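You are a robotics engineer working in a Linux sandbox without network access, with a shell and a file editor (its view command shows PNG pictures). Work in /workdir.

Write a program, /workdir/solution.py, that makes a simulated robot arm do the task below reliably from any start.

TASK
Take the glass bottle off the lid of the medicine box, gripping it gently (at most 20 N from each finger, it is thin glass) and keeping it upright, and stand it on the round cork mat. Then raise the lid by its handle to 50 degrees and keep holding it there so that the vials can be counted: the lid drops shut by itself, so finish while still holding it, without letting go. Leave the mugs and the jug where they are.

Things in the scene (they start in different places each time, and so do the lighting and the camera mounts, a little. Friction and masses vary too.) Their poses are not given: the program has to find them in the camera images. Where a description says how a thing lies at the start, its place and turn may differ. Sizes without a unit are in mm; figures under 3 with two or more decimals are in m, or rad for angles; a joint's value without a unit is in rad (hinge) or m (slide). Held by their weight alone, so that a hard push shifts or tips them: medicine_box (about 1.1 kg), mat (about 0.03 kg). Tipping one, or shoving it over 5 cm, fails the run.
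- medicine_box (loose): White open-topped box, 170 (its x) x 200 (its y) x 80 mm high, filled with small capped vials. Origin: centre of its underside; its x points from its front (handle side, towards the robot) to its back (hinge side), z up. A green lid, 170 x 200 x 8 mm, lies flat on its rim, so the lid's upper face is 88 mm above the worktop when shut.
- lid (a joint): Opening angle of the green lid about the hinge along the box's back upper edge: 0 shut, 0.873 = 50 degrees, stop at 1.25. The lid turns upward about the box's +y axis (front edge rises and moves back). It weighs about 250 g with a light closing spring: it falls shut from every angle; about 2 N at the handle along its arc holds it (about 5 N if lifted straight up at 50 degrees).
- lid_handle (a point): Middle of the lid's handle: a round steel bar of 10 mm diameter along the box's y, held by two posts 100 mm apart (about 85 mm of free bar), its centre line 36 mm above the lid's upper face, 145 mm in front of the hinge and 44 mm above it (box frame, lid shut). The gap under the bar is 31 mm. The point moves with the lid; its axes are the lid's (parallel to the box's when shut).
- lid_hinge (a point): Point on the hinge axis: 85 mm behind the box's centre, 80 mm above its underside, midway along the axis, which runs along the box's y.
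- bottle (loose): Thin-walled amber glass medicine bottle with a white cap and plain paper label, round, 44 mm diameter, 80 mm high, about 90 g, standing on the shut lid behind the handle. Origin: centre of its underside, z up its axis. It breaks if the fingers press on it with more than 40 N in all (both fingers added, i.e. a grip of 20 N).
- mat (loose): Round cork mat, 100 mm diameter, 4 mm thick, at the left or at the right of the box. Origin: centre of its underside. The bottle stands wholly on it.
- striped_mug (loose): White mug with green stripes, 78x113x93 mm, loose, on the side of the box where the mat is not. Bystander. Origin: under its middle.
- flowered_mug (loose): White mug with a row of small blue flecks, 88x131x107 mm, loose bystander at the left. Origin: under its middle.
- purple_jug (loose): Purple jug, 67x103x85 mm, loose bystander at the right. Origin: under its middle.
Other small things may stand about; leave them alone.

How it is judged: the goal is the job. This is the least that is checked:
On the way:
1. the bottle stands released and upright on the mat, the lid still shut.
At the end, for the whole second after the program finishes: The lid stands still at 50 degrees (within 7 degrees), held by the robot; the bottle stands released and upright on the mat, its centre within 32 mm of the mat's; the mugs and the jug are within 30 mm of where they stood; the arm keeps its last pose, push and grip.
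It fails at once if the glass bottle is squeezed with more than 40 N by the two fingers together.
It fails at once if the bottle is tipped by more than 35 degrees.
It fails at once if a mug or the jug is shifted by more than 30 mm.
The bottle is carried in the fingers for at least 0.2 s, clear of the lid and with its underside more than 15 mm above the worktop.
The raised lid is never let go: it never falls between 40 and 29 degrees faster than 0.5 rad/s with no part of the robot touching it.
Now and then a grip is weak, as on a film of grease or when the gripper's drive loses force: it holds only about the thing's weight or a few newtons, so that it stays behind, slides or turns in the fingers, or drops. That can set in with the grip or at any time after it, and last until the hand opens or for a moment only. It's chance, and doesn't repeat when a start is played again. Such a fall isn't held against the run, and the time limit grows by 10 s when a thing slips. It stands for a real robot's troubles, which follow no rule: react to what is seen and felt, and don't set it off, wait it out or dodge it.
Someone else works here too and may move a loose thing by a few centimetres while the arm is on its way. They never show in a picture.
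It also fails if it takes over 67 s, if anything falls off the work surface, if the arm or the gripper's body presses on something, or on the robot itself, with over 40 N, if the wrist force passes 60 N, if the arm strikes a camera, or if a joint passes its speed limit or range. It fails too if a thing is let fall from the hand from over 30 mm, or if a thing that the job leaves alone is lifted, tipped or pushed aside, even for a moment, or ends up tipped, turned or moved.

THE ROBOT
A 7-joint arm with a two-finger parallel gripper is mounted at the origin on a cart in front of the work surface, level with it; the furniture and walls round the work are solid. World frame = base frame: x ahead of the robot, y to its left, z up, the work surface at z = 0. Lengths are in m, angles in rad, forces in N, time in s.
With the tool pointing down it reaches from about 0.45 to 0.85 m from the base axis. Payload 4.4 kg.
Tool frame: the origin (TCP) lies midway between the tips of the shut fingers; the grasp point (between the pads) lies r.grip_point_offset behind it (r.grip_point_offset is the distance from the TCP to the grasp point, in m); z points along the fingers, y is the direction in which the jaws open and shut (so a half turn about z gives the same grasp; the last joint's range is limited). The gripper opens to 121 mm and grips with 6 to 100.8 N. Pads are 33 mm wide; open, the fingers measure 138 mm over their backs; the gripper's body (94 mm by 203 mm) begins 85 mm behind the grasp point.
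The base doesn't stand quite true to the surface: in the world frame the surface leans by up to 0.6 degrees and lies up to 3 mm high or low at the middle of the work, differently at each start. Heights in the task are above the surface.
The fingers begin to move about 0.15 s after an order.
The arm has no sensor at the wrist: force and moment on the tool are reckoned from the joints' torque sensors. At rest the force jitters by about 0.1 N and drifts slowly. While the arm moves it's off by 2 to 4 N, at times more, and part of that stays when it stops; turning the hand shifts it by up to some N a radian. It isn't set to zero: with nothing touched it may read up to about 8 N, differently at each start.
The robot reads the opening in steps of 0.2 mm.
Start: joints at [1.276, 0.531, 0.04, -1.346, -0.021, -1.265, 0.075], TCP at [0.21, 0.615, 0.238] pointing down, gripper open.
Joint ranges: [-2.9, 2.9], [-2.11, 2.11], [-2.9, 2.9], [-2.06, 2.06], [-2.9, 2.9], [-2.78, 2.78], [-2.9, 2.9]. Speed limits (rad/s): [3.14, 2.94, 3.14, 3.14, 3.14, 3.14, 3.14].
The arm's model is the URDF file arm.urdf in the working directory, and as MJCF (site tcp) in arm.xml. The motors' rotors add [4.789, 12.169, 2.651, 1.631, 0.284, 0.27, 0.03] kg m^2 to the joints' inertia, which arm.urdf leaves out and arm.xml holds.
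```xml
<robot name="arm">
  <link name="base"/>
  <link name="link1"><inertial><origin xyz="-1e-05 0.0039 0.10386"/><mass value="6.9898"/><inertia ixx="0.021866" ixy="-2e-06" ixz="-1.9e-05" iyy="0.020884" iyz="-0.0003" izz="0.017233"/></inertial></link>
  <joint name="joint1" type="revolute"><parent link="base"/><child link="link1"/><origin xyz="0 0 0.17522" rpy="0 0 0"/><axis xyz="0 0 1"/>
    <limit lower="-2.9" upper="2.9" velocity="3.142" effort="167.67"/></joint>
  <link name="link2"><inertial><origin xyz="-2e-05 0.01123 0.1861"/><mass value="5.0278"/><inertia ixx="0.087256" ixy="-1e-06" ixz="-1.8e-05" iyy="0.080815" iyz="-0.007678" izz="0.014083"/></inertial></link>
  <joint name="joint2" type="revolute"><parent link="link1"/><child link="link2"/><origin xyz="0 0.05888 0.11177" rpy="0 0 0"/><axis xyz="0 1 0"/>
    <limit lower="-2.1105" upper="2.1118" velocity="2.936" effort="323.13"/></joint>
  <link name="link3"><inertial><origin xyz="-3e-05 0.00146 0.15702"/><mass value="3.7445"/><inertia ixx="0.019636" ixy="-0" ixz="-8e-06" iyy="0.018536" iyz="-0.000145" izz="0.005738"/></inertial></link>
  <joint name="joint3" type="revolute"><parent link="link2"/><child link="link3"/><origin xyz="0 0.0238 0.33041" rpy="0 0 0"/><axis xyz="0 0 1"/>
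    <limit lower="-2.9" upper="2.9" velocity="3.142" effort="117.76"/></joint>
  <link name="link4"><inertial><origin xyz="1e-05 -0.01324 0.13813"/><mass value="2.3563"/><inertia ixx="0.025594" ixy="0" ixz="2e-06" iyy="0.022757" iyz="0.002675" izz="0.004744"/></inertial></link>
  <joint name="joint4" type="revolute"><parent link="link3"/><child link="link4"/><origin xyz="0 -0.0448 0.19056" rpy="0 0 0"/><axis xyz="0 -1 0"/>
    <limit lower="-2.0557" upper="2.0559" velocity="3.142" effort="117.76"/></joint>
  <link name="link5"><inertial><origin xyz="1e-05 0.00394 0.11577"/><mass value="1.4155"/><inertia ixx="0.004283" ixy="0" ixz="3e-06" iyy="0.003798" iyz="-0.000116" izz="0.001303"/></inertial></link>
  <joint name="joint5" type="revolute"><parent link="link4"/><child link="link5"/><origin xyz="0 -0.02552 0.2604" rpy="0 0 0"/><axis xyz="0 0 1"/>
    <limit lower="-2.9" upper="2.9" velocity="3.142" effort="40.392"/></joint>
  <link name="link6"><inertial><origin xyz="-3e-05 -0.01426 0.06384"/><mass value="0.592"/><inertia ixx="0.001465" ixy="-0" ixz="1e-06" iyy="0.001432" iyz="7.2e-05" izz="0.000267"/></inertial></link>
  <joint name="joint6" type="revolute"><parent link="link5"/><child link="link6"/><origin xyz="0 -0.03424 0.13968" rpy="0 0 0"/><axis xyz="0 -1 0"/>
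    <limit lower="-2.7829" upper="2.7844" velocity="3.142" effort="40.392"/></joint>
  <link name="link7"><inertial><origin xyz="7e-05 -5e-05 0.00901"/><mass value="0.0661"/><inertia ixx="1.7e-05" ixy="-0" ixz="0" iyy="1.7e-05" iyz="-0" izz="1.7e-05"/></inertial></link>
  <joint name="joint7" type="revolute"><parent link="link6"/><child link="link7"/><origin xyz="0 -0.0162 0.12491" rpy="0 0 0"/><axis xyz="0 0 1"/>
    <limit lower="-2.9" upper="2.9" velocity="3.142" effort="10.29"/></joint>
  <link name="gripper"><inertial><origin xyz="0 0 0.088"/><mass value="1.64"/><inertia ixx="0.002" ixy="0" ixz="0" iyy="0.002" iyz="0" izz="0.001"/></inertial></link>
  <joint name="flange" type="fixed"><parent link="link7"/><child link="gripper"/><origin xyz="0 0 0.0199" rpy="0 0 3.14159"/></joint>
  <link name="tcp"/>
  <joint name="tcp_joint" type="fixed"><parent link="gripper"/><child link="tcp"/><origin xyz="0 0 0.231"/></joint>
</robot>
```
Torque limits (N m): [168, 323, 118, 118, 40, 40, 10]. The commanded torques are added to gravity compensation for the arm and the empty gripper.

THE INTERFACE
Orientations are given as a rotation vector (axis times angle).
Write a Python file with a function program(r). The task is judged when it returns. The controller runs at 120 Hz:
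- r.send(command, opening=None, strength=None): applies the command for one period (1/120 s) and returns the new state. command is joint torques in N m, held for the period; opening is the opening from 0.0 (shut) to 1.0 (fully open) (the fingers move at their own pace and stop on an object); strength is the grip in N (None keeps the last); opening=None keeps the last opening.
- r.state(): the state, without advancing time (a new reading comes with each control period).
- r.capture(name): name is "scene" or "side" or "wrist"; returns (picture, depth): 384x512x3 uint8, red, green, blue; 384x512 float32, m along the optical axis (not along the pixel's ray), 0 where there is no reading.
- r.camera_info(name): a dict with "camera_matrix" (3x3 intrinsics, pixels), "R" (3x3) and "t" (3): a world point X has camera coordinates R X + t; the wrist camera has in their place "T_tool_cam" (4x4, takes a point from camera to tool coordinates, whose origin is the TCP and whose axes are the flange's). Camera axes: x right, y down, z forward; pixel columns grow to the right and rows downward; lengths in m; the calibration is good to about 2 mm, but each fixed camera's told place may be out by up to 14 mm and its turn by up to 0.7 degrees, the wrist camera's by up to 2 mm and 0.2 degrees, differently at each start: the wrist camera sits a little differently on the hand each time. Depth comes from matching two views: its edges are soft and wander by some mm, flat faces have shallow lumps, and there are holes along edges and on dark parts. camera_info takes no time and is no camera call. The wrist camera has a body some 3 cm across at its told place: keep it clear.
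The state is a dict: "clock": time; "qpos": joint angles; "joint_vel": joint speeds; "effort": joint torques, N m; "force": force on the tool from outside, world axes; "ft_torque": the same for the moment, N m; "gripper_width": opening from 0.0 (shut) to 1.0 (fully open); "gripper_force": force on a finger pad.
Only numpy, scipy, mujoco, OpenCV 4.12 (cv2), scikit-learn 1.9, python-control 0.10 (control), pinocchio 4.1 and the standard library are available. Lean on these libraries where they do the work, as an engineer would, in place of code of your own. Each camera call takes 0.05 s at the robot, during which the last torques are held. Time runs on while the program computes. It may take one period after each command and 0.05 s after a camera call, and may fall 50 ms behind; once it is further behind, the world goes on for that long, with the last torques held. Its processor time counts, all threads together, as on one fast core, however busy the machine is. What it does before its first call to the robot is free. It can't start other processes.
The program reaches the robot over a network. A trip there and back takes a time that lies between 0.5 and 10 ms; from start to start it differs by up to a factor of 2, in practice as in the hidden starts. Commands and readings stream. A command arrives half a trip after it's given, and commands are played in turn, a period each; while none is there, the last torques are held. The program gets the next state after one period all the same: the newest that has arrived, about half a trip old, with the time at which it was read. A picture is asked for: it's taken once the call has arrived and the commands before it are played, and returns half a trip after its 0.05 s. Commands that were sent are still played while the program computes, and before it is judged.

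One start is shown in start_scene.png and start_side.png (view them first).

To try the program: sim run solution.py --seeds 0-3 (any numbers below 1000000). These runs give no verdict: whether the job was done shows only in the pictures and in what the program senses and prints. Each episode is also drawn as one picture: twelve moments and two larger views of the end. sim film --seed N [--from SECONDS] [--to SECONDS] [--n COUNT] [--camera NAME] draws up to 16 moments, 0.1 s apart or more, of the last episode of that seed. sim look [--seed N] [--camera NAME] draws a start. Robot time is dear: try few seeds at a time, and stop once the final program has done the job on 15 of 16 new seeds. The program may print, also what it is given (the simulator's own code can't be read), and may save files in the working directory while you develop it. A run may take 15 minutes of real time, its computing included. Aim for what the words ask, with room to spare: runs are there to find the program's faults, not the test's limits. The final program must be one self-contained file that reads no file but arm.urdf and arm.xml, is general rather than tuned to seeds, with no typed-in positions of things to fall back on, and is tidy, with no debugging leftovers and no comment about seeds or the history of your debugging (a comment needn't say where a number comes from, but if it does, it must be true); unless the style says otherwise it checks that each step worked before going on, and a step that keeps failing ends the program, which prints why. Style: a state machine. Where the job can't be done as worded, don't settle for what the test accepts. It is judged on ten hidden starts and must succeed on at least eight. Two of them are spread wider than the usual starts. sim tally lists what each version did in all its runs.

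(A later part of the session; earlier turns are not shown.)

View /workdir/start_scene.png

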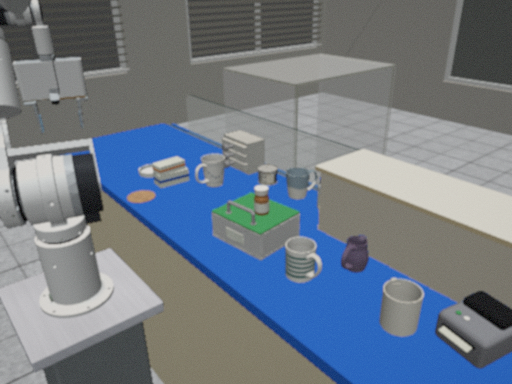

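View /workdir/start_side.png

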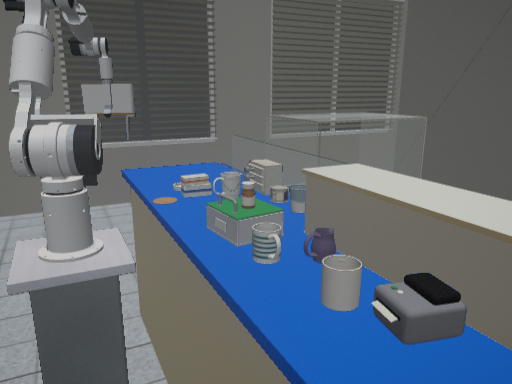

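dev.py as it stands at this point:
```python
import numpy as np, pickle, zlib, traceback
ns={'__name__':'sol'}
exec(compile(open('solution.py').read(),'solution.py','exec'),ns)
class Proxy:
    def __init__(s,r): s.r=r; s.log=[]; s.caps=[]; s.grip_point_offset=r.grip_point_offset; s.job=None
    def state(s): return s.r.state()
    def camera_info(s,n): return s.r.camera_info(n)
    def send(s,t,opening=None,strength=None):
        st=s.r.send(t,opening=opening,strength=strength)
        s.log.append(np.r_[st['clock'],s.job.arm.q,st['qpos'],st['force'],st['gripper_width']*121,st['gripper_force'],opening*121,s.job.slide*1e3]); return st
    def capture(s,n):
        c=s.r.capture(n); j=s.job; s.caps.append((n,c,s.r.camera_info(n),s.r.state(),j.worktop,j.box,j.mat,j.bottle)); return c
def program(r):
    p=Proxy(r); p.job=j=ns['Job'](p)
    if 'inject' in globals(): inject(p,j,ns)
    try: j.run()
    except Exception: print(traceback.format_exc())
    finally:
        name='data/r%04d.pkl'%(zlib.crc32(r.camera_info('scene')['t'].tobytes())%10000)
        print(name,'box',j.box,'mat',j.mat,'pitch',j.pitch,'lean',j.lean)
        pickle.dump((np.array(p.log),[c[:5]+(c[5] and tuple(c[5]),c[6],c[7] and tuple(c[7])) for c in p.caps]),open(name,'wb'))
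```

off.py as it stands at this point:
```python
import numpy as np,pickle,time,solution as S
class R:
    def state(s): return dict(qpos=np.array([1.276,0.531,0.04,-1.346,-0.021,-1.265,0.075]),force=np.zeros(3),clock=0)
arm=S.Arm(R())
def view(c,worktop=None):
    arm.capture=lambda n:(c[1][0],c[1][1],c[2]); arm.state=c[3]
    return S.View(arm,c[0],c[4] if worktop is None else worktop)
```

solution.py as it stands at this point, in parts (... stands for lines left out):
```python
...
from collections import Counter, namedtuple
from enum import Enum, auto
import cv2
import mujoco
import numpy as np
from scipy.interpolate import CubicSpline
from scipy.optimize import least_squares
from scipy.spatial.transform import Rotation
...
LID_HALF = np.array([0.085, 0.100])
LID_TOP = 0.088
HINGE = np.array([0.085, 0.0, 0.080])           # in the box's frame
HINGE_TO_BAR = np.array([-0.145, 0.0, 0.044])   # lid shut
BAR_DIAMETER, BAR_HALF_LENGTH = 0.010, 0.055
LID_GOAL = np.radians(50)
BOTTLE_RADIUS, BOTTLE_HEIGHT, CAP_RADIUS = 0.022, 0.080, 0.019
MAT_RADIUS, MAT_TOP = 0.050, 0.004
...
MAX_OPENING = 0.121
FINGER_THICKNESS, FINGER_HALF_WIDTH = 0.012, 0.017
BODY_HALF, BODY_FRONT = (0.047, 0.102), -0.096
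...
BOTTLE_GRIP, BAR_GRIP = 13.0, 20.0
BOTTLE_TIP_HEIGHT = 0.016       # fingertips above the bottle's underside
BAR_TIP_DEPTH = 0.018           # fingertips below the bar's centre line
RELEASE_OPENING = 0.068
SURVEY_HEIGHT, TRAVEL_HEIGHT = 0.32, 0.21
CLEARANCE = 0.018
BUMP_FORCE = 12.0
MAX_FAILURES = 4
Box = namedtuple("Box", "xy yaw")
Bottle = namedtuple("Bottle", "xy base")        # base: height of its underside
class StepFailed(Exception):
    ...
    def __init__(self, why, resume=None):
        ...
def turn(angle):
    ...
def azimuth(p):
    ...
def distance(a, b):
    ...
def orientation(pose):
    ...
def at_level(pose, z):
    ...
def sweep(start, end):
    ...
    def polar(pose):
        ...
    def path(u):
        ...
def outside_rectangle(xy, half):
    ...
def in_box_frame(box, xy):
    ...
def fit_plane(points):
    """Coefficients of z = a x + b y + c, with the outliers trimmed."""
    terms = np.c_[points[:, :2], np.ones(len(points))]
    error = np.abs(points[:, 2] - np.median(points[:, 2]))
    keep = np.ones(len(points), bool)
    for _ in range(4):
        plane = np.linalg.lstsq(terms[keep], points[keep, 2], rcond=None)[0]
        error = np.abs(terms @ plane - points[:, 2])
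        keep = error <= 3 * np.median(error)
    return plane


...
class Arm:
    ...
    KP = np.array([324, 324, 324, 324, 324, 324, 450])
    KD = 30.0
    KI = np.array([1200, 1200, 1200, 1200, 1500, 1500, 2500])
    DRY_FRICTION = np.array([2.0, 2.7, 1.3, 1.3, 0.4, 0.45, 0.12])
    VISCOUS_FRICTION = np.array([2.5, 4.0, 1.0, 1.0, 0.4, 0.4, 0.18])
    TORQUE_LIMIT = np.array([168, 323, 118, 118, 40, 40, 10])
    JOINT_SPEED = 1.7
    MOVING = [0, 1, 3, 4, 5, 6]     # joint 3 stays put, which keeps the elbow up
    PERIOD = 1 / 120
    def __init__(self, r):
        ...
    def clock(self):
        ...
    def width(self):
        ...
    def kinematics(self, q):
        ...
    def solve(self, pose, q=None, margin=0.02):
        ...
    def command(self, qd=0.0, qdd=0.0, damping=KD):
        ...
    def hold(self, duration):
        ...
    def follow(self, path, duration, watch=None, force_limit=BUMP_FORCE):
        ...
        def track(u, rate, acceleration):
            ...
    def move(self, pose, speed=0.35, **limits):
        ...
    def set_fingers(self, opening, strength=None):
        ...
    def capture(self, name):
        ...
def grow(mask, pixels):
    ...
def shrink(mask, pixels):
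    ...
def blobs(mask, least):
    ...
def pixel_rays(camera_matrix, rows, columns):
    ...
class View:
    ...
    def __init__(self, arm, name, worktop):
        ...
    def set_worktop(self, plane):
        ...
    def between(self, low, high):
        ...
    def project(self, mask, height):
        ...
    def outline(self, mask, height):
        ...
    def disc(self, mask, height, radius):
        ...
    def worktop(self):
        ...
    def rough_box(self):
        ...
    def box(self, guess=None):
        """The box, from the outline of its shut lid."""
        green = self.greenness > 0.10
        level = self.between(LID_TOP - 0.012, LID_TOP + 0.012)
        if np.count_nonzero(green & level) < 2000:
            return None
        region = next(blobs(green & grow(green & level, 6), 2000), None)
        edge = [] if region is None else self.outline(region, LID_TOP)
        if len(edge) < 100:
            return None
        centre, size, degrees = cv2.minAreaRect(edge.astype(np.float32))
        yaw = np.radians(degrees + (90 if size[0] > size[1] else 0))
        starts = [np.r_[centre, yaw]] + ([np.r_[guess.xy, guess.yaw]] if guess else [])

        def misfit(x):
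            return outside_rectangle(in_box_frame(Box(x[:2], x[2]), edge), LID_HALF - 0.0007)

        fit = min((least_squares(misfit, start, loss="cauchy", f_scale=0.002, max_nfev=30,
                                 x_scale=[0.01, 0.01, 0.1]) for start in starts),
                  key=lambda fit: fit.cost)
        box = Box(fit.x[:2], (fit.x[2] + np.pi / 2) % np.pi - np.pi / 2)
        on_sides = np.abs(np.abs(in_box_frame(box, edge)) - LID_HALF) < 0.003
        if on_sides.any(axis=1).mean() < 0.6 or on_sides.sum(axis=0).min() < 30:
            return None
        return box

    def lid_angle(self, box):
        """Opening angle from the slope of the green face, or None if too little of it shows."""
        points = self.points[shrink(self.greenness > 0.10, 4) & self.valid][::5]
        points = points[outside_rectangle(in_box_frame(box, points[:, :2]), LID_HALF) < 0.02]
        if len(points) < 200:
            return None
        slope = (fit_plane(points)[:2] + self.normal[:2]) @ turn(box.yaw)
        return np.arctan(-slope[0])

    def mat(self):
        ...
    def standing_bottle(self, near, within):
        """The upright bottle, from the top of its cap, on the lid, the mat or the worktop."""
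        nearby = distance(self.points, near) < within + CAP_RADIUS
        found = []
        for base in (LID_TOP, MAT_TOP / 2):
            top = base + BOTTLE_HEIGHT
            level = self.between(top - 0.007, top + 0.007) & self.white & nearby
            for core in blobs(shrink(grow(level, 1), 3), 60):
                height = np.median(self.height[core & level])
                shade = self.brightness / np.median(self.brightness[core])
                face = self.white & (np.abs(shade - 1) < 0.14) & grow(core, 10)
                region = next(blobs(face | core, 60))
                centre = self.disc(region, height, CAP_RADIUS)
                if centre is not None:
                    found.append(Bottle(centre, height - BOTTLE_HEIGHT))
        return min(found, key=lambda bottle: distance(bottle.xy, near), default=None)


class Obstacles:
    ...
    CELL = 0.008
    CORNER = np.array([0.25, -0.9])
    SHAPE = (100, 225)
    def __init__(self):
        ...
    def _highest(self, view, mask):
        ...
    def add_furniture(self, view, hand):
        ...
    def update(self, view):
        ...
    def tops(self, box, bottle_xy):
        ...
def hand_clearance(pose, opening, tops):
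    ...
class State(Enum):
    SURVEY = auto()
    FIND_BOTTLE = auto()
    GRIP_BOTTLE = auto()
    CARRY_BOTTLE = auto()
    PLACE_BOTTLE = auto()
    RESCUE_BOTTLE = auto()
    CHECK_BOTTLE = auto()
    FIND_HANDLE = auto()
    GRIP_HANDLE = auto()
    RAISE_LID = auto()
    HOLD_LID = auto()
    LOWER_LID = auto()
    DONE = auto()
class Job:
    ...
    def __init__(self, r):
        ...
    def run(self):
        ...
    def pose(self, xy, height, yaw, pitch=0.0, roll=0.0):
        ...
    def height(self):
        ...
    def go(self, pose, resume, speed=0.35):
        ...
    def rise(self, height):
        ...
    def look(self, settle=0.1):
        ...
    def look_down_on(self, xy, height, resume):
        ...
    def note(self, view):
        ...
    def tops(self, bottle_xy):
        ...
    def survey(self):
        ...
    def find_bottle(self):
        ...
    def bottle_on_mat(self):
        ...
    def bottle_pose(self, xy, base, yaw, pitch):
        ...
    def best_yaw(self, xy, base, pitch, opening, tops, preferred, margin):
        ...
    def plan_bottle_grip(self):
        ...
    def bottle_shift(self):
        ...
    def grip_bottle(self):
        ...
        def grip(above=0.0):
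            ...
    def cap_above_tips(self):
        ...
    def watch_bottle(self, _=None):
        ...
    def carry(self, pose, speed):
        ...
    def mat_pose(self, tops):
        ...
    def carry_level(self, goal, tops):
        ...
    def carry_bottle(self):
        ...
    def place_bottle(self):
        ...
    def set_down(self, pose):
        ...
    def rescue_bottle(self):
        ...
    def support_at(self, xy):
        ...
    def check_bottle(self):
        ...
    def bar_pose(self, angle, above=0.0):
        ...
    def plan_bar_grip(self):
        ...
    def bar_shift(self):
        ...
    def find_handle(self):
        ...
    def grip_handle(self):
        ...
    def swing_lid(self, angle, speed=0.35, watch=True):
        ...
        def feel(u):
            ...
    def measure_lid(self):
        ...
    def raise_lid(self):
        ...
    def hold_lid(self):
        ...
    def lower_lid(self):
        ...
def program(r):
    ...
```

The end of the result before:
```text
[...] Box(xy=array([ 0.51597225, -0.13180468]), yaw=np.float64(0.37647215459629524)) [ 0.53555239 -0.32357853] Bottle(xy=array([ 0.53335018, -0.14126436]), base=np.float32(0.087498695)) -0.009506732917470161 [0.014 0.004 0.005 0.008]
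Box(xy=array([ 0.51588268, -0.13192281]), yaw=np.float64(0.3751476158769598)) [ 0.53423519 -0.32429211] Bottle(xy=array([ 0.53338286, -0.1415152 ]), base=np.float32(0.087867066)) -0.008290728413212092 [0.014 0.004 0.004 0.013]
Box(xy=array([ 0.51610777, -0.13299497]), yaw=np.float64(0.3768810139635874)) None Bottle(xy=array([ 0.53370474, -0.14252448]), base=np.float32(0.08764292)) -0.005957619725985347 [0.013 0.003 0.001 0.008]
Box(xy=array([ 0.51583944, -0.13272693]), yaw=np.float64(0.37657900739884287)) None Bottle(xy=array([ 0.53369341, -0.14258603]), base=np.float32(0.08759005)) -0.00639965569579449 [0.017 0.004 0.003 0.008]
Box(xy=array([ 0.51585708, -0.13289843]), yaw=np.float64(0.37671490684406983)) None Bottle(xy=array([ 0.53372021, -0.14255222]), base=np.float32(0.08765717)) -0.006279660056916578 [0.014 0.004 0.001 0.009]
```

```bash
cd /workdir; python3 - <<'E'
s=open('solution.py').read()
a=s.index("        fit = min((least_squares(misfit"); b=s.index("    def lid_angle")
s=s[:a]+'''        found = []
        for start in starts:
            fit = least_squares(misfit, start, loss="cauchy", f_scale=0.002, max_nfev=30,
                                x_scale=[0.01, 0.01, 0.1])
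            box = Box(fit.x[:2], (fit.x[2] + np.pi / 2) % np.pi - np.pi / 2)
            local = in_box_frame(box, edge[np.abs(fit.fun) < 0.003])
            sides = np.sum(np.abs([local - LID_HALF, local + LID_HALF]) < 0.003, axis=1) > 30
            # A single corner does not tell the long side from the short one, but a guess does.
            needed = 2 if guess and abs(box.yaw - guess.yaw) < 0.4 else 3
            if len(local) > 0.6 * len(edge) and sides.sum() >= needed and sides.any(axis=0).all():
                found.append((fit.cost, box))
        return min(found, key=lambda entry: entry[0])[1] if found else None

'''+s[b:]
s=s.replace("    error = np.abs(points[:, 2] - np.median(points[:, 2]))\n","")
open('solution.py','w').write(s)
E
sim run dev.py --seeds 0
```

```text
seed 0: ran (52.65 s, 0.09 s of it while the program computed)
  peaks (forces smoothed over 0.04 s; joint_speed as a share of its limit): {'wrist_N': 16.64, 'joint_speed': 0.54}
  printed:
      0.0 s  SURVEY
      4.3 s  GRIP_BOTTLE
      6.9 s  CARRY_BOTTLE
      8.7 s  PLACE_BOTTLE
     10.6 s  CHECK_BOTTLE
             bottle 1 mm from the mat's centre
     11.5 s  FIND_HANDLE
             the hand bumped into something
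     13.0 s  FIND_HANDLE
     13.4 s  GRIP_HANDLE
     15.8 s  RAISE_LID
             lid at 9.4 degrees, hand at 10.0
             lid at 46.0 degrees, hand at 50.0
             the lid has not followed the hand
     18.7 s  LOWER_LID
     21.7 s  FIND_HANDLE
     22.9 s  GRIP_HANDLE
     25.5 s  RAISE_LID
             lid at 9.5 degrees, hand at 10.0
             lid at 46.1 degrees, hand at 50.0
     28.4 s  HOLD_LID
             lid at 46.1 degrees, hand at 50.0
             the lid's angle needed trimming
     29.5 s  HOLD_LID
             lid at 49.4 degrees, hand at 53.9
             the lid has not followed the hand
     30.1 s  LOWER_LID
     33.2 s  FIND_HANDLE
     34.4 s  GRIP_HANDLE
     36.8 s  RAISE_LID
             lid at 9.4 degrees, hand at 10.0
             lid at 46.1 degrees, hand at 50.0
     39.7 s  HOLD_LID
             lid at 46.0 degrees, hand at 50.0
             the lid has not followed the hand
     40.2 s  LOWER_LID
     43.2 s  FIND_HANDLE
     44.4 s  GRIP_HANDLE
     47.0 s  RAISE_LID
             lid at 9.5 degrees, hand at 10.0
             lid at 46.2 degrees, hand at 50.0
     49.9 s  HOLD_LID
             lid at 46.2 degrees, hand at 50.0
    GAVE UP in HOLD_LID: the lid's angle needed trimming
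    data/r7232.pkl box Box(xy=array([ 0.56637394, -0.12308385]), yaw=np.float64(-0.3122716939806276)) mat [ 0.43466389 -0.32026035] pitch 0.0 lean 0.0
seed 0 drawn, picture: /workdir/pics/film_3_0.png
1 run
```

View /workdir/pics/film_3_0.png

```bash
cd /workdir; cat > lg.py <<'E'
import sys
from off import *
np.set_printoptions(precision=1,suppress=True,linewidth=200)
L,caps=pickle.load(open(f'data/r{sys.argv[1]}.pkl','rb'));a,b,k=float(sys.argv[2]),float(sys.argv[3]),int(sys.argv[4])
for l in L[(L[:,0]>=a)&(L[:,0]<=b)][::k]:
    p0=arm.kinematics(l[1:8])[0];p=arm.kinematics(l[8:15])[0]
    print('%.2f'%l[0],p*1e3,'err',(p-p0)*1e3,'F',l[15:18],'w %.1f gf %.1f cmd %.0f slide %.1f'%tuple(l[18:22]))
E
cat > sheet.py <<'E'
import sys,cv2,pickle,numpy as np
L,caps=pickle.load(open(f'data/r{sys.argv[1]}.pkl','rb'));a,b=float(sys.argv[2]),float(sys.argv[3]);k=int(sys.argv[4]) if len(sys.argv)>4 else 1
ims=[cv2.putText(np.ascontiguousarray(c[1][0][:300,:,::-1]),'%.2f'%c[3]['clock'],(5,20),0,.7,(0,255,255),2) for c in caps if a<=c[3]['clock']<=b][::k][:20]
while len(ims)%4: ims.append(ims[0]*0)
cv2.imwrite('m.png',cv2.resize(np.vstack([np.hstack(ims[i:i+4]) for i in range(0,len(ims),4)]),None,fx=.8,fy=.8,interpolation=cv2.INTER_AREA))
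E
python3 lg.py 7232 5.5 19 12; python3 sheet.py 7232 1 19
```

View /workdir/m.png

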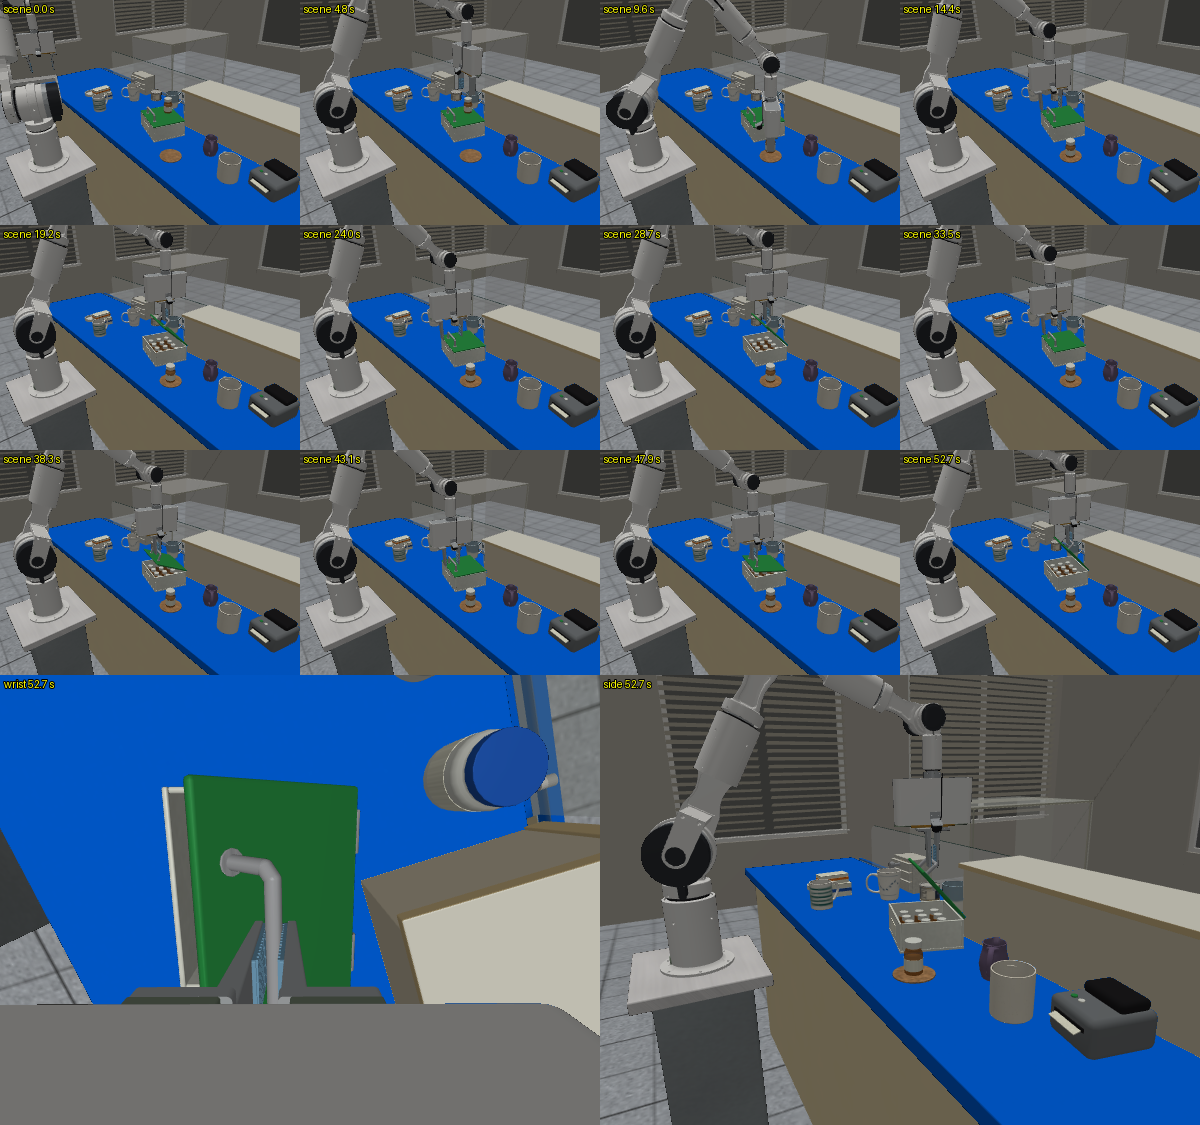

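```text
5.50 [ 606.4 -113.3  173.1] err [ 0.4  0.  -1.4] F [ 8.2 -5.9 -3.4] w 100.0 gf 0.0 cmd 100 slide 0.0
5.60 [ 606.2 -113.6  153.9] err [ 0.3 -0.1 -1.8] F [ 8.  -4.9 -3. ] w 100.0 gf 0.0 cmd 100 slide 0.0
5.70 [ 606.1 -113.7  133.7] err [ 0.1 -0.  -1.7] F [ 9.  -6.2 -5.3] w 100.0 gf 0.0 cmd 100 slide 0.0
5.80 [ 606.  -113.6  117.4] err [ 0.1  0.2 -1.1] F [ 7.1 -5.8 -5.3] w 100.0 gf 0.0 cmd 100 slide 0.0
5.90 [ 606.  -113.5  108.1] err [ 0.1  0.4 -0.4] F [ 7.3 -7.3 -4.8] w 100.0 gf 0.0 cmd 100 slide 0.0
6.00 [ 605.9 -113.6  105.9] err [0.1 0.3 0.1] F [ 8.4 -5.8 -4.1] w 100.0 gf 0.0 cmd 100 slide 0.0
6.10 [ 605.9 -113.7  105.9] err [0.  0.2 0.2] F [ 8.  -5.2 -4.1] w 100.0 gf 0.0 cmd 100 slide 0.0
6.25 [ 605.9 -114.   105.9] err [-0.  -0.1  0.2] F [ 8.6 -6.2 -4.2] w 100.0 gf 0.0 cmd 0 slide 0.0
6.35 [ 605.9 -114.   105.9] err [-0.  -0.1  0.2] F [ 8.6 -6.1 -4.2] w 100.0 gf 0.0 cmd 0 slide 0.0
6.45 [ 605.9 -114.   105.9] err [-0.  -0.1  0.2] F [ 8.6 -6.2 -4.1] w 91.1 gf 0.0 cmd 0 slide 0.0
6.55 [ 605.8 -114.   105.8] err [-0.  -0.1  0.1] F [ 8.4 -6.2 -4.2] w 75.4 gf 0.0 cmd 0 slide 0.0
6.65 [ 605.8 -114.   105.8] err [-0.  -0.1  0.1] F [ 8.3 -6.  -4.2] w 59.2 gf 0.0 cmd 0 slide 0.0
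6.75 [ 605.8 -114.   105.8] err [-0.  -0.1  0.1] F [ 8.3 -5.1 -3.8] w 43.7 gf 13.1 cmd 0 slide 0.0
6.90 [ 605.8 -114.   105.7] err [-0.  -0.1  0.1] F [ 7.8 -5.6 -3.6] w 43.7 gf 13.0 cmd 0 slide 0.0
7.00 [ 605.9 -114.1  109.6] err [ 0.  -0.2  0.2] F [ 7.6 -6.2 -8.7] w 43.7 gf 13.0 cmd 0 slide 0.0
7.15 [ 606.2 -114.4  128.6] err [ 0.4 -0.5  1.5] F [ 7.9 -6.5 -1.6] w 43.7 gf 13.0 cmd 0 slide 0.1
7.25 [ 605.9 -114.3  127.8] err [ 0.  -0.4  0.2] F [ 8.9 -5.7 -6.5] w 43.7 gf 13.0 cmd 0 slide 0.1
7.40 [ 603.7 -118.3  127.1] err [-0.5 -0.9 -0.6] F [ 8.8 -5.9 -4.9] w 43.7 gf 13.0 cmd 0 slide 0.1
7.55 [ 595.5 -134.5  127.1] err [-0.9 -2.  -0.6] F [ 8.9 -4.5 -4.9] w 43.7 gf 13.0 cmd 0 slide 0.1
7.65 [ 585.3 -152.5  127.1] err [-1.2 -2.2 -0.5] F [ 9.4 -6.4 -4.5] w 43.7 gf 13.0 cmd 0 slide 0.1
7.80 [ 562.6 -188.   127.3] err [-1.7 -2.3 -0.4] F [ 8.5 -7.6 -4.9] w 43.7 gf 13.0 cmd 0 slide 0.1
7.96 [ 530.8 -230.2  127.6] err [-1.9 -2.4 -0.1] F [ 7.6 -9.1 -4.8] w 43.7 gf 13.0 cmd 0 slide -0.0
8.06 [ 508.6 -255.1  127.5] err [-2.  -2.  -0.1] F [ 8.2 -9.3 -5.1] w 43.7 gf 13.0 cmd 0 slide -0.0
8.21 [ 476.9 -286.   127.6] err [-1.8 -1.4 -0.1] F [  6.1 -10.1  -4.2] w 43.7 gf 13.0 cmd 0 slide 0.0
8.36 [ 452.5 -306.9  127.7] err [-1.1 -0.9  0. ] F [  6.8 -10.4  -5.2] w 43.7 gf 13.0 cmd 0 slide 0.1
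8.46 [ 442.1 -315.   127.7] err [-0.7 -0.6  0. ] F [  7.2 -10.7  -5. ] w 43.7 gf 13.0 cmd 0 slide 0.1
8.61 [ 435.4 -319.8  127.7] err [-0.3 -0.1 -0. ] F [  6.7 -10.7  -5.5] w 43.7 gf 13.0 cmd 0 slide 0.1
8.76 [ 435.  -320.1  127.6] err [-0.1  0.  -0. ] F [ 7.3 -9.7 -5.1] w 43.7 gf 13.0 cmd 0 slide 0.1
8.96 [ 435.2 -320.1  125.8] err [0.1 0.1 1.3] F [  6.9 -10.7  -0.1] w 43.7 gf 13.0 cmd 0 slide 0.0
9.06 [ 435.5 -319.7  105.6] err [ 0.5  0.5 -1.7] F [ 6.2 -9.7 -2.8] w 43.7 gf 13.0 cmd 0 slide 0.0
9.21 [ 435.1 -319.5   63.8] err [ 0.4  0.9 -3.5] F [ 6.6 -9.5 -7.3] w 43.7 gf 13.0 cmd 0 slide -0.0
9.37 [ 435.1 -320.1   49.5] err [0.5 0.3 0.5] F [ 8.6 -9.9 -3.7] w 43.7 gf 13.0 cmd 0 slide 0.1
9.52 [ 434.9 -319.9   49.1] err [0.3 0.5 0.1] F [  7.9 -10.   -6.1] w 43.7 gf 13.0 cmd 0 slide 0.1
9.62 [ 434.8 -320.1   43.1] err [ 0.2  0.3 -1. ] F [  8.1 -10.1  -2.6] w 43.7 gf 13.0 cmd 0 slide 0.1
9.72 [ 434.6 -320.6   28.4] err [-0.   0.  -1.3] F [ 7.3 -9.9 -8.5] w 43.7 gf 13.0 cmd 0 slide 0.1
9.82 [ 434.7 -320.8   26. ] err [ 0.  -0.1 -0.1] F [  7.7 -10.1  -3.6] w 43.7 gf 13.0 cmd 0 slide 0.1
9.92 [ 434.7 -320.7   25.6] err [ 0.  -0.1  0. ] F [  7.4 -10.4  -2.3] w 43.7 gf 13.0 cmd 0 slide 0.1
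10.02 [ 434.8 -320.6   22.9] err [ 0.1  0.  -0.2] F [  5.9 -10.1  -5. ] w 43.7 gf 13.0 cmd 0 slide 0.1
10.12 [ 435.  -320.7   20.8] err [ 0.3 -0.1  0.5] F [ 8.4 -9.  -2. ] w 43.7 gf 13.0 cmd 68 slide 0.1
10.22 [ 435.  -320.7   20.8] err [ 0.3 -0.1  0.5] F [ 8.2 -9.3 -3. ] w 43.7 gf 13.0 cmd 68 slide 0.1
10.32 [ 435.  -320.7   20.7] err [ 0.3 -0.   0.4] F [ 8.4 -9.4 -3. ] w 48.4 gf 0.0 cmd 68 slide 0.1
10.42 [ 434.9 -320.6   20.6] err [0.2 0.  0.3] F [ 7.8 -9.1 -3.2] w 62.4 gf 0.0 cmd 68 slide 0.1
10.52 [ 434.9 -320.6   20.5] err [0.2 0.  0.2] F [ 7.7 -8.6 -3.6] w 67.4 gf 0.0 cmd 68 slide 0.1
10.62 [ 434.8 -320.6   20.5] err [0.2 0.1 0.1] F [ 7.6 -9.  -3.1] w 67.8 gf 0.0 cmd 68 slide 0.1
10.72 [ 434.8 -320.7   24. ] err [ 0.1 -0.   0.2] F [  6.5 -10.1  -5.2] w 68.1 gf 0.0 cmd 68 slide 0.1
10.82 [ 434.4 -321.2   43.6] err [-0.2 -0.5  1.7] F [  7.  -10.6  -6.2] w 68.1 gf 0.0 cmd 68 slide 0.1
10.92 [ 434.3 -321.2   78.9] err [-0.4 -0.6  3. ] F [ 7.  -9.7 -6.1] w 68.1 gf 0.0 cmd 68 slide 0.1
11.02 [ 434.4 -321.   120. ] err [-0.3 -0.4  3.3] F [  7.  -10.2  -2.8] w 68.1 gf 0.0 cmd 68 slide 0.1
11.12 [ 434.5 -320.8  154.9] err [-0.2 -0.2  2.4] F [  6.5 -10.   -1.8] w 68.1 gf 0.0 cmd 68 slide 0.1
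11.22 [ 434.6 -320.8  174.5] err [-0.1 -0.1  0.8] F [  6.3 -10.3  -2.1] w 68.1 gf 0.0 cmd 68 slide 0.1
11.32 [ 434.5 -320.8  178.6] err [-0.2 -0.1 -0.3] F [  6.5 -10.1  -4.2] w 68.1 gf 0.0 cmd 68 slide 0.1
11.42 [ 434.5 -320.8  178.6] err [-0.2 -0.1 -0.4] F [ 6.1 -9.9 -4.5] w 68.1 gf 0.0 cmd 68 slide 0.1
11.57 [ 434.5 -320.8  178.6] err [-0.2 -0.1 -0.4] F [ 6.2 -9.6 -4.9] w 68.1 gf 0.0 cmd 90 slide 0.1
11.67 [ 434.9 -320.3  179. ] err [-0.2 -0.5 -0.2] F [  6.9 -10.6  -4.9] w 68.1 gf 0.0 cmd 90 slide 0.1
11.77 [ 436.9 -316.2  180.4] err [-0.3 -0.1  0.1] F [ 6.9 -9.8 -4.9] w 78.2 gf 0.0 cmd 90 slide 0.1
11.87 [ 441.4 -307.6  182.7] err [-0.2  0.6  0.2] F [ 6.5 -9.1 -5.6] w 88.3 gf 0.0 cmd 90 slide 0.1
11.97 [ 448.2 -294.3  186.1] err [0.1 1.3 0.3] F [ 6.9 -9.1 -4.7] w 89.9 gf 0.0 cmd 90 slide 0.1
12.07 [ 456.8 -276.6  191. ] err [0.6 1.8 0.4] F [ 8.7 -8.3 -4.2] w 89.9 gf 0.0 cmd 90 slide 0.1
12.17 [ 466.2 -255.   196.9] err [0.9 2.1 0.6] F [ 7.3 -6.2 -5.6] w 89.9 gf 0.0 cmd 90 slide 0.1
12.27 [ 475.4 -230.7  203.4] err [0.9 2.2 0.7] F [ 6.9 -3.4 -4.9] w 89.9 gf 0.0 cmd 90 slide 0.1
12.37 [ 483.5 -205.   210.2] err [0.9 2.2 0.8] F [ 7.1 -1.8 -3.4] w 89.9 gf 0.0 cmd 90 slide 0.1
12.47 [ 490.  -179.5  216.8] err [0.6 2.1 0.7] F [ 7.1  0.2 -3.5] w 89.9 gf 0.0 cmd 90 slide 0.1
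12.57 [ 494.8 -156.   222.8] err [0.5 1.8 0.6] F [ 5.8  1.5 -3.3] w 89.9 gf 0.0 cmd 90 slide 0.1
12.67 [ 498.1 -135.9  227.9] err [0.3 1.3 0.5] F [ 3.6  3.  -4.4] w 89.9 gf 0.0 cmd 90 slide 0.1
12.77 [ 499.8 -121.4  231.6] err [0.1 0.6 0.3] F [ 3.7  3.9 -4.4] w 89.9 gf 0.0 cmd 90 slide 0.1
12.87 [ 500.6 -112.9  233.7] err [-0.1  0.   0. ] F [ 1.8  2.5 -3.7] w 89.9 gf 0.0 cmd 90 slide 0.1
12.97 [ 500.8 -110.5  234.2] err [-0.1 -0.4 -0.2] F [ 2.5  1.3 -3.5] w 89.9 gf 0.0 cmd 90 slide 0.1
13.07 [ 501.  -108.5  234.7] err [-0.1  0.2 -0.2] F [ 2.   1.3 -3.5] w 89.9 gf 0.0 cmd 90 slide 0.1
13.17 [ 501.5 -101.6  236.6] err [-0.   0.7  0.1] F [-0.5  3.7 -3. ] w 89.9 gf 0.0 cmd 90 slide 0.1
13.27 [ 501.6 -100.3  236.9] err [-0.1  0.2  0. ] F [ 1.1  1.3 -4.5] w 89.9 gf 0.0 cmd 90 slide 0.1
13.37 [ 501.6 -100.4  236.9] err [-0.1  0.2  0. ] F [ 0.4  0.9 -4.1] w 89.9 gf 0.0 cmd 90 slide 0.1
13.52 [ 501.7 -100.3  235.4] err [-0.   0.3 -0. ] F [ 0.5  2.7 -0.6] w 89.9 gf 0.0 cmd 90 slide 0.1
13.62 [ 501.8 -100.4  219.6] err [ 0.1  0.6 -1.4] F [ 0.9  1.8 -2.3] w 89.9 gf 0.0 cmd 90 slide 0.1
13.72 [ 502.  -100.7  190.6] err [ 0.2  0.9 -2.5] F [ 1.9  3.  -4.5] w 89.9 gf 0.0 cmd 90 slide 0.1
13.82 [ 502.  -101.4  164. ] err [ 0.2  0.8 -1.9] F [ 0.7  1.7 -7.1] w 89.9 gf 0.0 cmd 90 slide 0.1
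13.92 [ 502.1 -101.8  152.6] err [ 0.2  0.6 -0.2] F [ 0.5  1.2 -6.4] w 89.9 gf 0.0 cmd 90 slide 0.1
14.02 [ 502.1 -101.8  152.2] err [0.2 0.6 0.3] F [ 0.4  2.3 -3.9] w 89.9 gf 0.0 cmd 90 slide 0.1
14.17 [ 502.1 -101.8  152.2] err [0.2 0.6 0.3] F [-0.   2.5 -3.7] w 89.9 gf 0.0 cmd 90 slide 0.1
14.27 [ 502.1 -101.9  150.8] err [0.2 0.6 0. ] F [ 0.3  2.6 -2.8] w 89.9 gf 0.0 cmd 90 slide 0.1
14.37 [ 501.9 -102.5  143.7] err [ 0.   0.1 -0.9] F [ 1.2  2.5 -2.6] w 89.9 gf 0.0 cmd 90 slide 0.1
14.47 [ 501.8 -102.9  131.9] err [-0.1 -0.3 -1.3] F [ 1.7  2.4 -2.8] w 89.9 gf 0.0 cmd 90 slide 0.1
14.57 [ 501.9 -103.1  119.3] err [-0.1 -0.4 -1.2] F [ 0.9  1.8 -4.4] w 89.9 gf 0.0 cmd 90 slide 0.1
14.67 [ 501.9 -103.   110.2] err [-0.1 -0.2 -0.6] F [ 1.6  3.9 -4.4] w 89.9 gf 0.0 cmd 90 slide 0.1
14.77 [ 501.9 -102.9  107. ] err [-0.  -0.1 -0. ] F [ 1.   2.8 -4.5] w 89.9 gf 0.0 cmd 90 slide 0.1
14.87 [ 502.  -102.9  107. ] err [-0.  -0.1  0.1] F [ 1.5  2.4 -3.6] w 89.9 gf 0.0 cmd 90 slide 0.1
15.02 [ 501.9 -103.   107. ] err [-0.  -0.1  0.1] F [ 1.4  2.5 -3.8] w 89.9 gf 0.0 cmd 0 slide 0.1
15.12 [ 501.9 -103.   107. ] err [-0.  -0.1  0.1] F [ 1.3  2.4 -3.6] w 89.9 gf 0.0 cmd 0 slide 0.1
15.22 [ 501.9 -103.   107. ] err [-0.  -0.1  0.1] F [ 1.2  2.2 -3.6] w 84.5 gf 0.0 cmd 0 slide 0.1
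15.32 [ 501.9 -103.   107. ] err [-0.  -0.1  0.1] F [ 1.2  2.2 -3.6] w 69.5 gf 0.0 cmd 0 slide 0.1
15.42 [ 501.9 -103.   107. ] err [-0.  -0.1  0.1] F [ 1.1  2.2 -3.7] w 53.3 gf 0.0 cmd 0 slide 0.1
15.52 [ 501.9 -103.   107. ] err [-0.  -0.1  0.1] F [ 1.1  2.1 -3.6] w 36.6 gf 0.0 cmd 0 slide 0.1
15.62 [ 501.9 -103.   107. ] err [-0.  -0.1  0.1] F [ 1.5  2.1 -3.6] w 20.2 gf 0.0 cmd 0 slide 0.1
15.72 [ 502. -103.  107.] err [ 0.1 -0.2  0.1] F [ 2.4  2.7 -3. ] w 9.6 gf 20.0 cmd 0 slide 0.1
15.82 [ 502. -103.  107.] err [ 0.1 -0.2  0.1] F [ 2.2  2.8 -3.4] w 9.6 gf 20.0 cmd 0 slide 0.1
15.92 [ 502.5 -103.2  108.4] err [-0.2 -0.1 -0.2] F [ 1.5  4.1 -8.1] w 9.6 gf 20.0 cmd 0 slide 0.1
16.02 [ 504.6 -103.9  115.4] err [-0.2 -0.1 -0.2] F [ 1.3  2.1 -8.1] w 9.6 gf 20.0 cmd 0 slide 0.1
16.12 [ 507.9 -105.   124.3] err [-0.4 -0.  -0.1] F [ 0.3  2.5 -6.7] w 9.6 gf 20.0 cmd 0 slide 0.1
16.22 [ 510.3 -105.8  129.9] err [-0.7  0.  -0.3] F [ 0.6  1.7 -5.7] w 9.6 gf 20.0 cmd 0 slide 0.1
16.32 [ 510.7 -105.9  130.8] err [-0.8  0.1 -0.5] F [ 0.1  1.4 -6.6] w 9.6 gf 20.0 cmd 0 slide 0.1
16.42 [ 510.7 -105.9  130.8] err [-0.8  0.1 -0.5] F [-0.1  1.2 -6.7] w 9.6 gf 20.0 cmd 0 slide 0.1
16.57 [ 510.7 -105.9  130.8] err [-0.8  0.1 -0.5] F [ 0.2  1.3 -7. ] w 9.6 gf 20.0 cmd 0 slide 0.1
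16.67 [ 511.  -105.9  131.4] err [-0.7  0.1 -0.3] F [-0.9  1.8 -7.4] w 9.6 gf 20.0 cmd 0 slide 0.1
16.77 [ 511.8 -106.1  133. ] err [-0.4  0.1  0.2] F [-0.3  1.4 -8.4] w 9.6 gf 20.0 cmd 0 slide 0.1
16.87 [ 513.1 -106.4  135.6] err [-0.2  0.2  0.5] F [ 0.2  1.2 -6.5] w 9.6 gf 20.0 cmd 0 slide 0.1
16.97 [ 515.  -107.1  139.3] err [-0.3  0.1  0.5] F [-1.6  2.8 -6.9] w 9.6 gf 20.0 cmd 0 slide 0.1
17.07 [ 517.7 -108.1  144.1] err [-0.3  0.   0.6] F [-1.1  4.1 -6. ] w 9.6 gf 20.0 cmd 0 slide 0.1
17.17 [ 521.5 -109.5  149.9] err [-0.2 -0.2  0.6] F [-1.   3.2 -7.2] w 9.6 gf 20.0 cmd 0 slide 0.1
17.27 [ 526.4 -111.2  156.7] err [ 0.1 -0.3  0.7] F [-0.4  2.3 -7.7] w 9.6 gf 20.0 cmd 0 slide 0.1
17.37 [ 532.1 -113.1  163.8] err [ 0.2 -0.4  0.8] F [-0.1  1.9 -7. ] w 9.6 gf 20.0 cmd 0 slide 0.1
17.47 [ 538.6 -115.2  170.9] err [ 0.4 -0.5  0.8] F [-1.5  1.7 -6.8] w 9.6 gf 20.0 cmd 0 slide 0.1
17.57 [ 545.6 -117.5  177.5] err [ 0.5 -0.5  0.6] F [-0.5  3.4 -8.5] w 9.6 gf 20.0 cmd 0 slide 0.1
17.67 [ 552.8 -119.8  183.5] err [ 0.5 -0.5  0.5] F [-1.9  2.9 -6. ] w 9.6 gf 20.0 cmd 0 slide 0.1
17.77 [ 559.9 -122.1  188.7] err [ 0.5 -0.4  0.4] F [-1.6  3.2 -6.9] w 9.6 gf 20.0 cmd 0 slide 0.1
17.87 [ 566.4 -124.1  193. ] err [ 0.5 -0.3  0.3] F [-0.6  2.1 -8.2] w 9.6 gf 20.0 cmd 0 slide 0.1
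17.97 [ 572.1 -125.9  196.3] err [ 0.4 -0.2  0.2] F [-0.4  3.  -5.8] w 9.6 gf 20.0 cmd 0 slide 0.1
18.07 [ 576.7 -127.3  198.7] err [ 0.4 -0.1  0.1] F [-0.1  3.6 -7.5] w 9.6 gf 20.0 cmd 0 slide 0.1
18.17 [ 580.  -128.3  200.4] err [0.3 0.  0. ] F [ 0.3  2.6 -9. ] w 9.6 gf 20.0 cmd 0 slide 0.1
18.27 [ 582.1 -129.   201.3] err [ 0.2  0.1 -0. ] F [-1.3  2.4 -7.1] w 9.6 gf 20.0 cmd 0 slide 0.1
18.37 [ 583.2 -129.2  201.8] err [ 0.2  0.2 -0.1] F [-0.8  0.9 -7.9] w 9.6 gf 20.0 cmd 0 slide 0.1
18.47 [ 583.5 -129.3  201.9] err [ 0.2  0.2 -0.1] F [-0.3  1.2 -7.4] w 9.6 gf 20.0 cmd 0 slide 0.1
18.57 [ 583.5 -129.3  201.9] err [ 0.2  0.2 -0.1] F [ 0.   1.9 -7.2] w 9.6 gf 20.0 cmd 0 slide 0.1
18.72 [ 583.5 -129.3  201.9] err [ 0.2  0.2 -0.1] F [-0.5  2.1 -7.2] w 9.6 gf 20.0 cmd 0 slide 0.1
18.82 [ 583.5 -129.3  201.9] err [ 0.2  0.2 -0. ] F [-0.5  2.1 -7.3] w 9.6 gf 20.0 cmd 0 slide 0.1
18.92 [ 583.2 -129.2  201.8] err [0.4 0.2 0. ] F [ 1.4  1.9 -8.5] w 9.6 gf 20.0 cmd 0 slide 0.1
```

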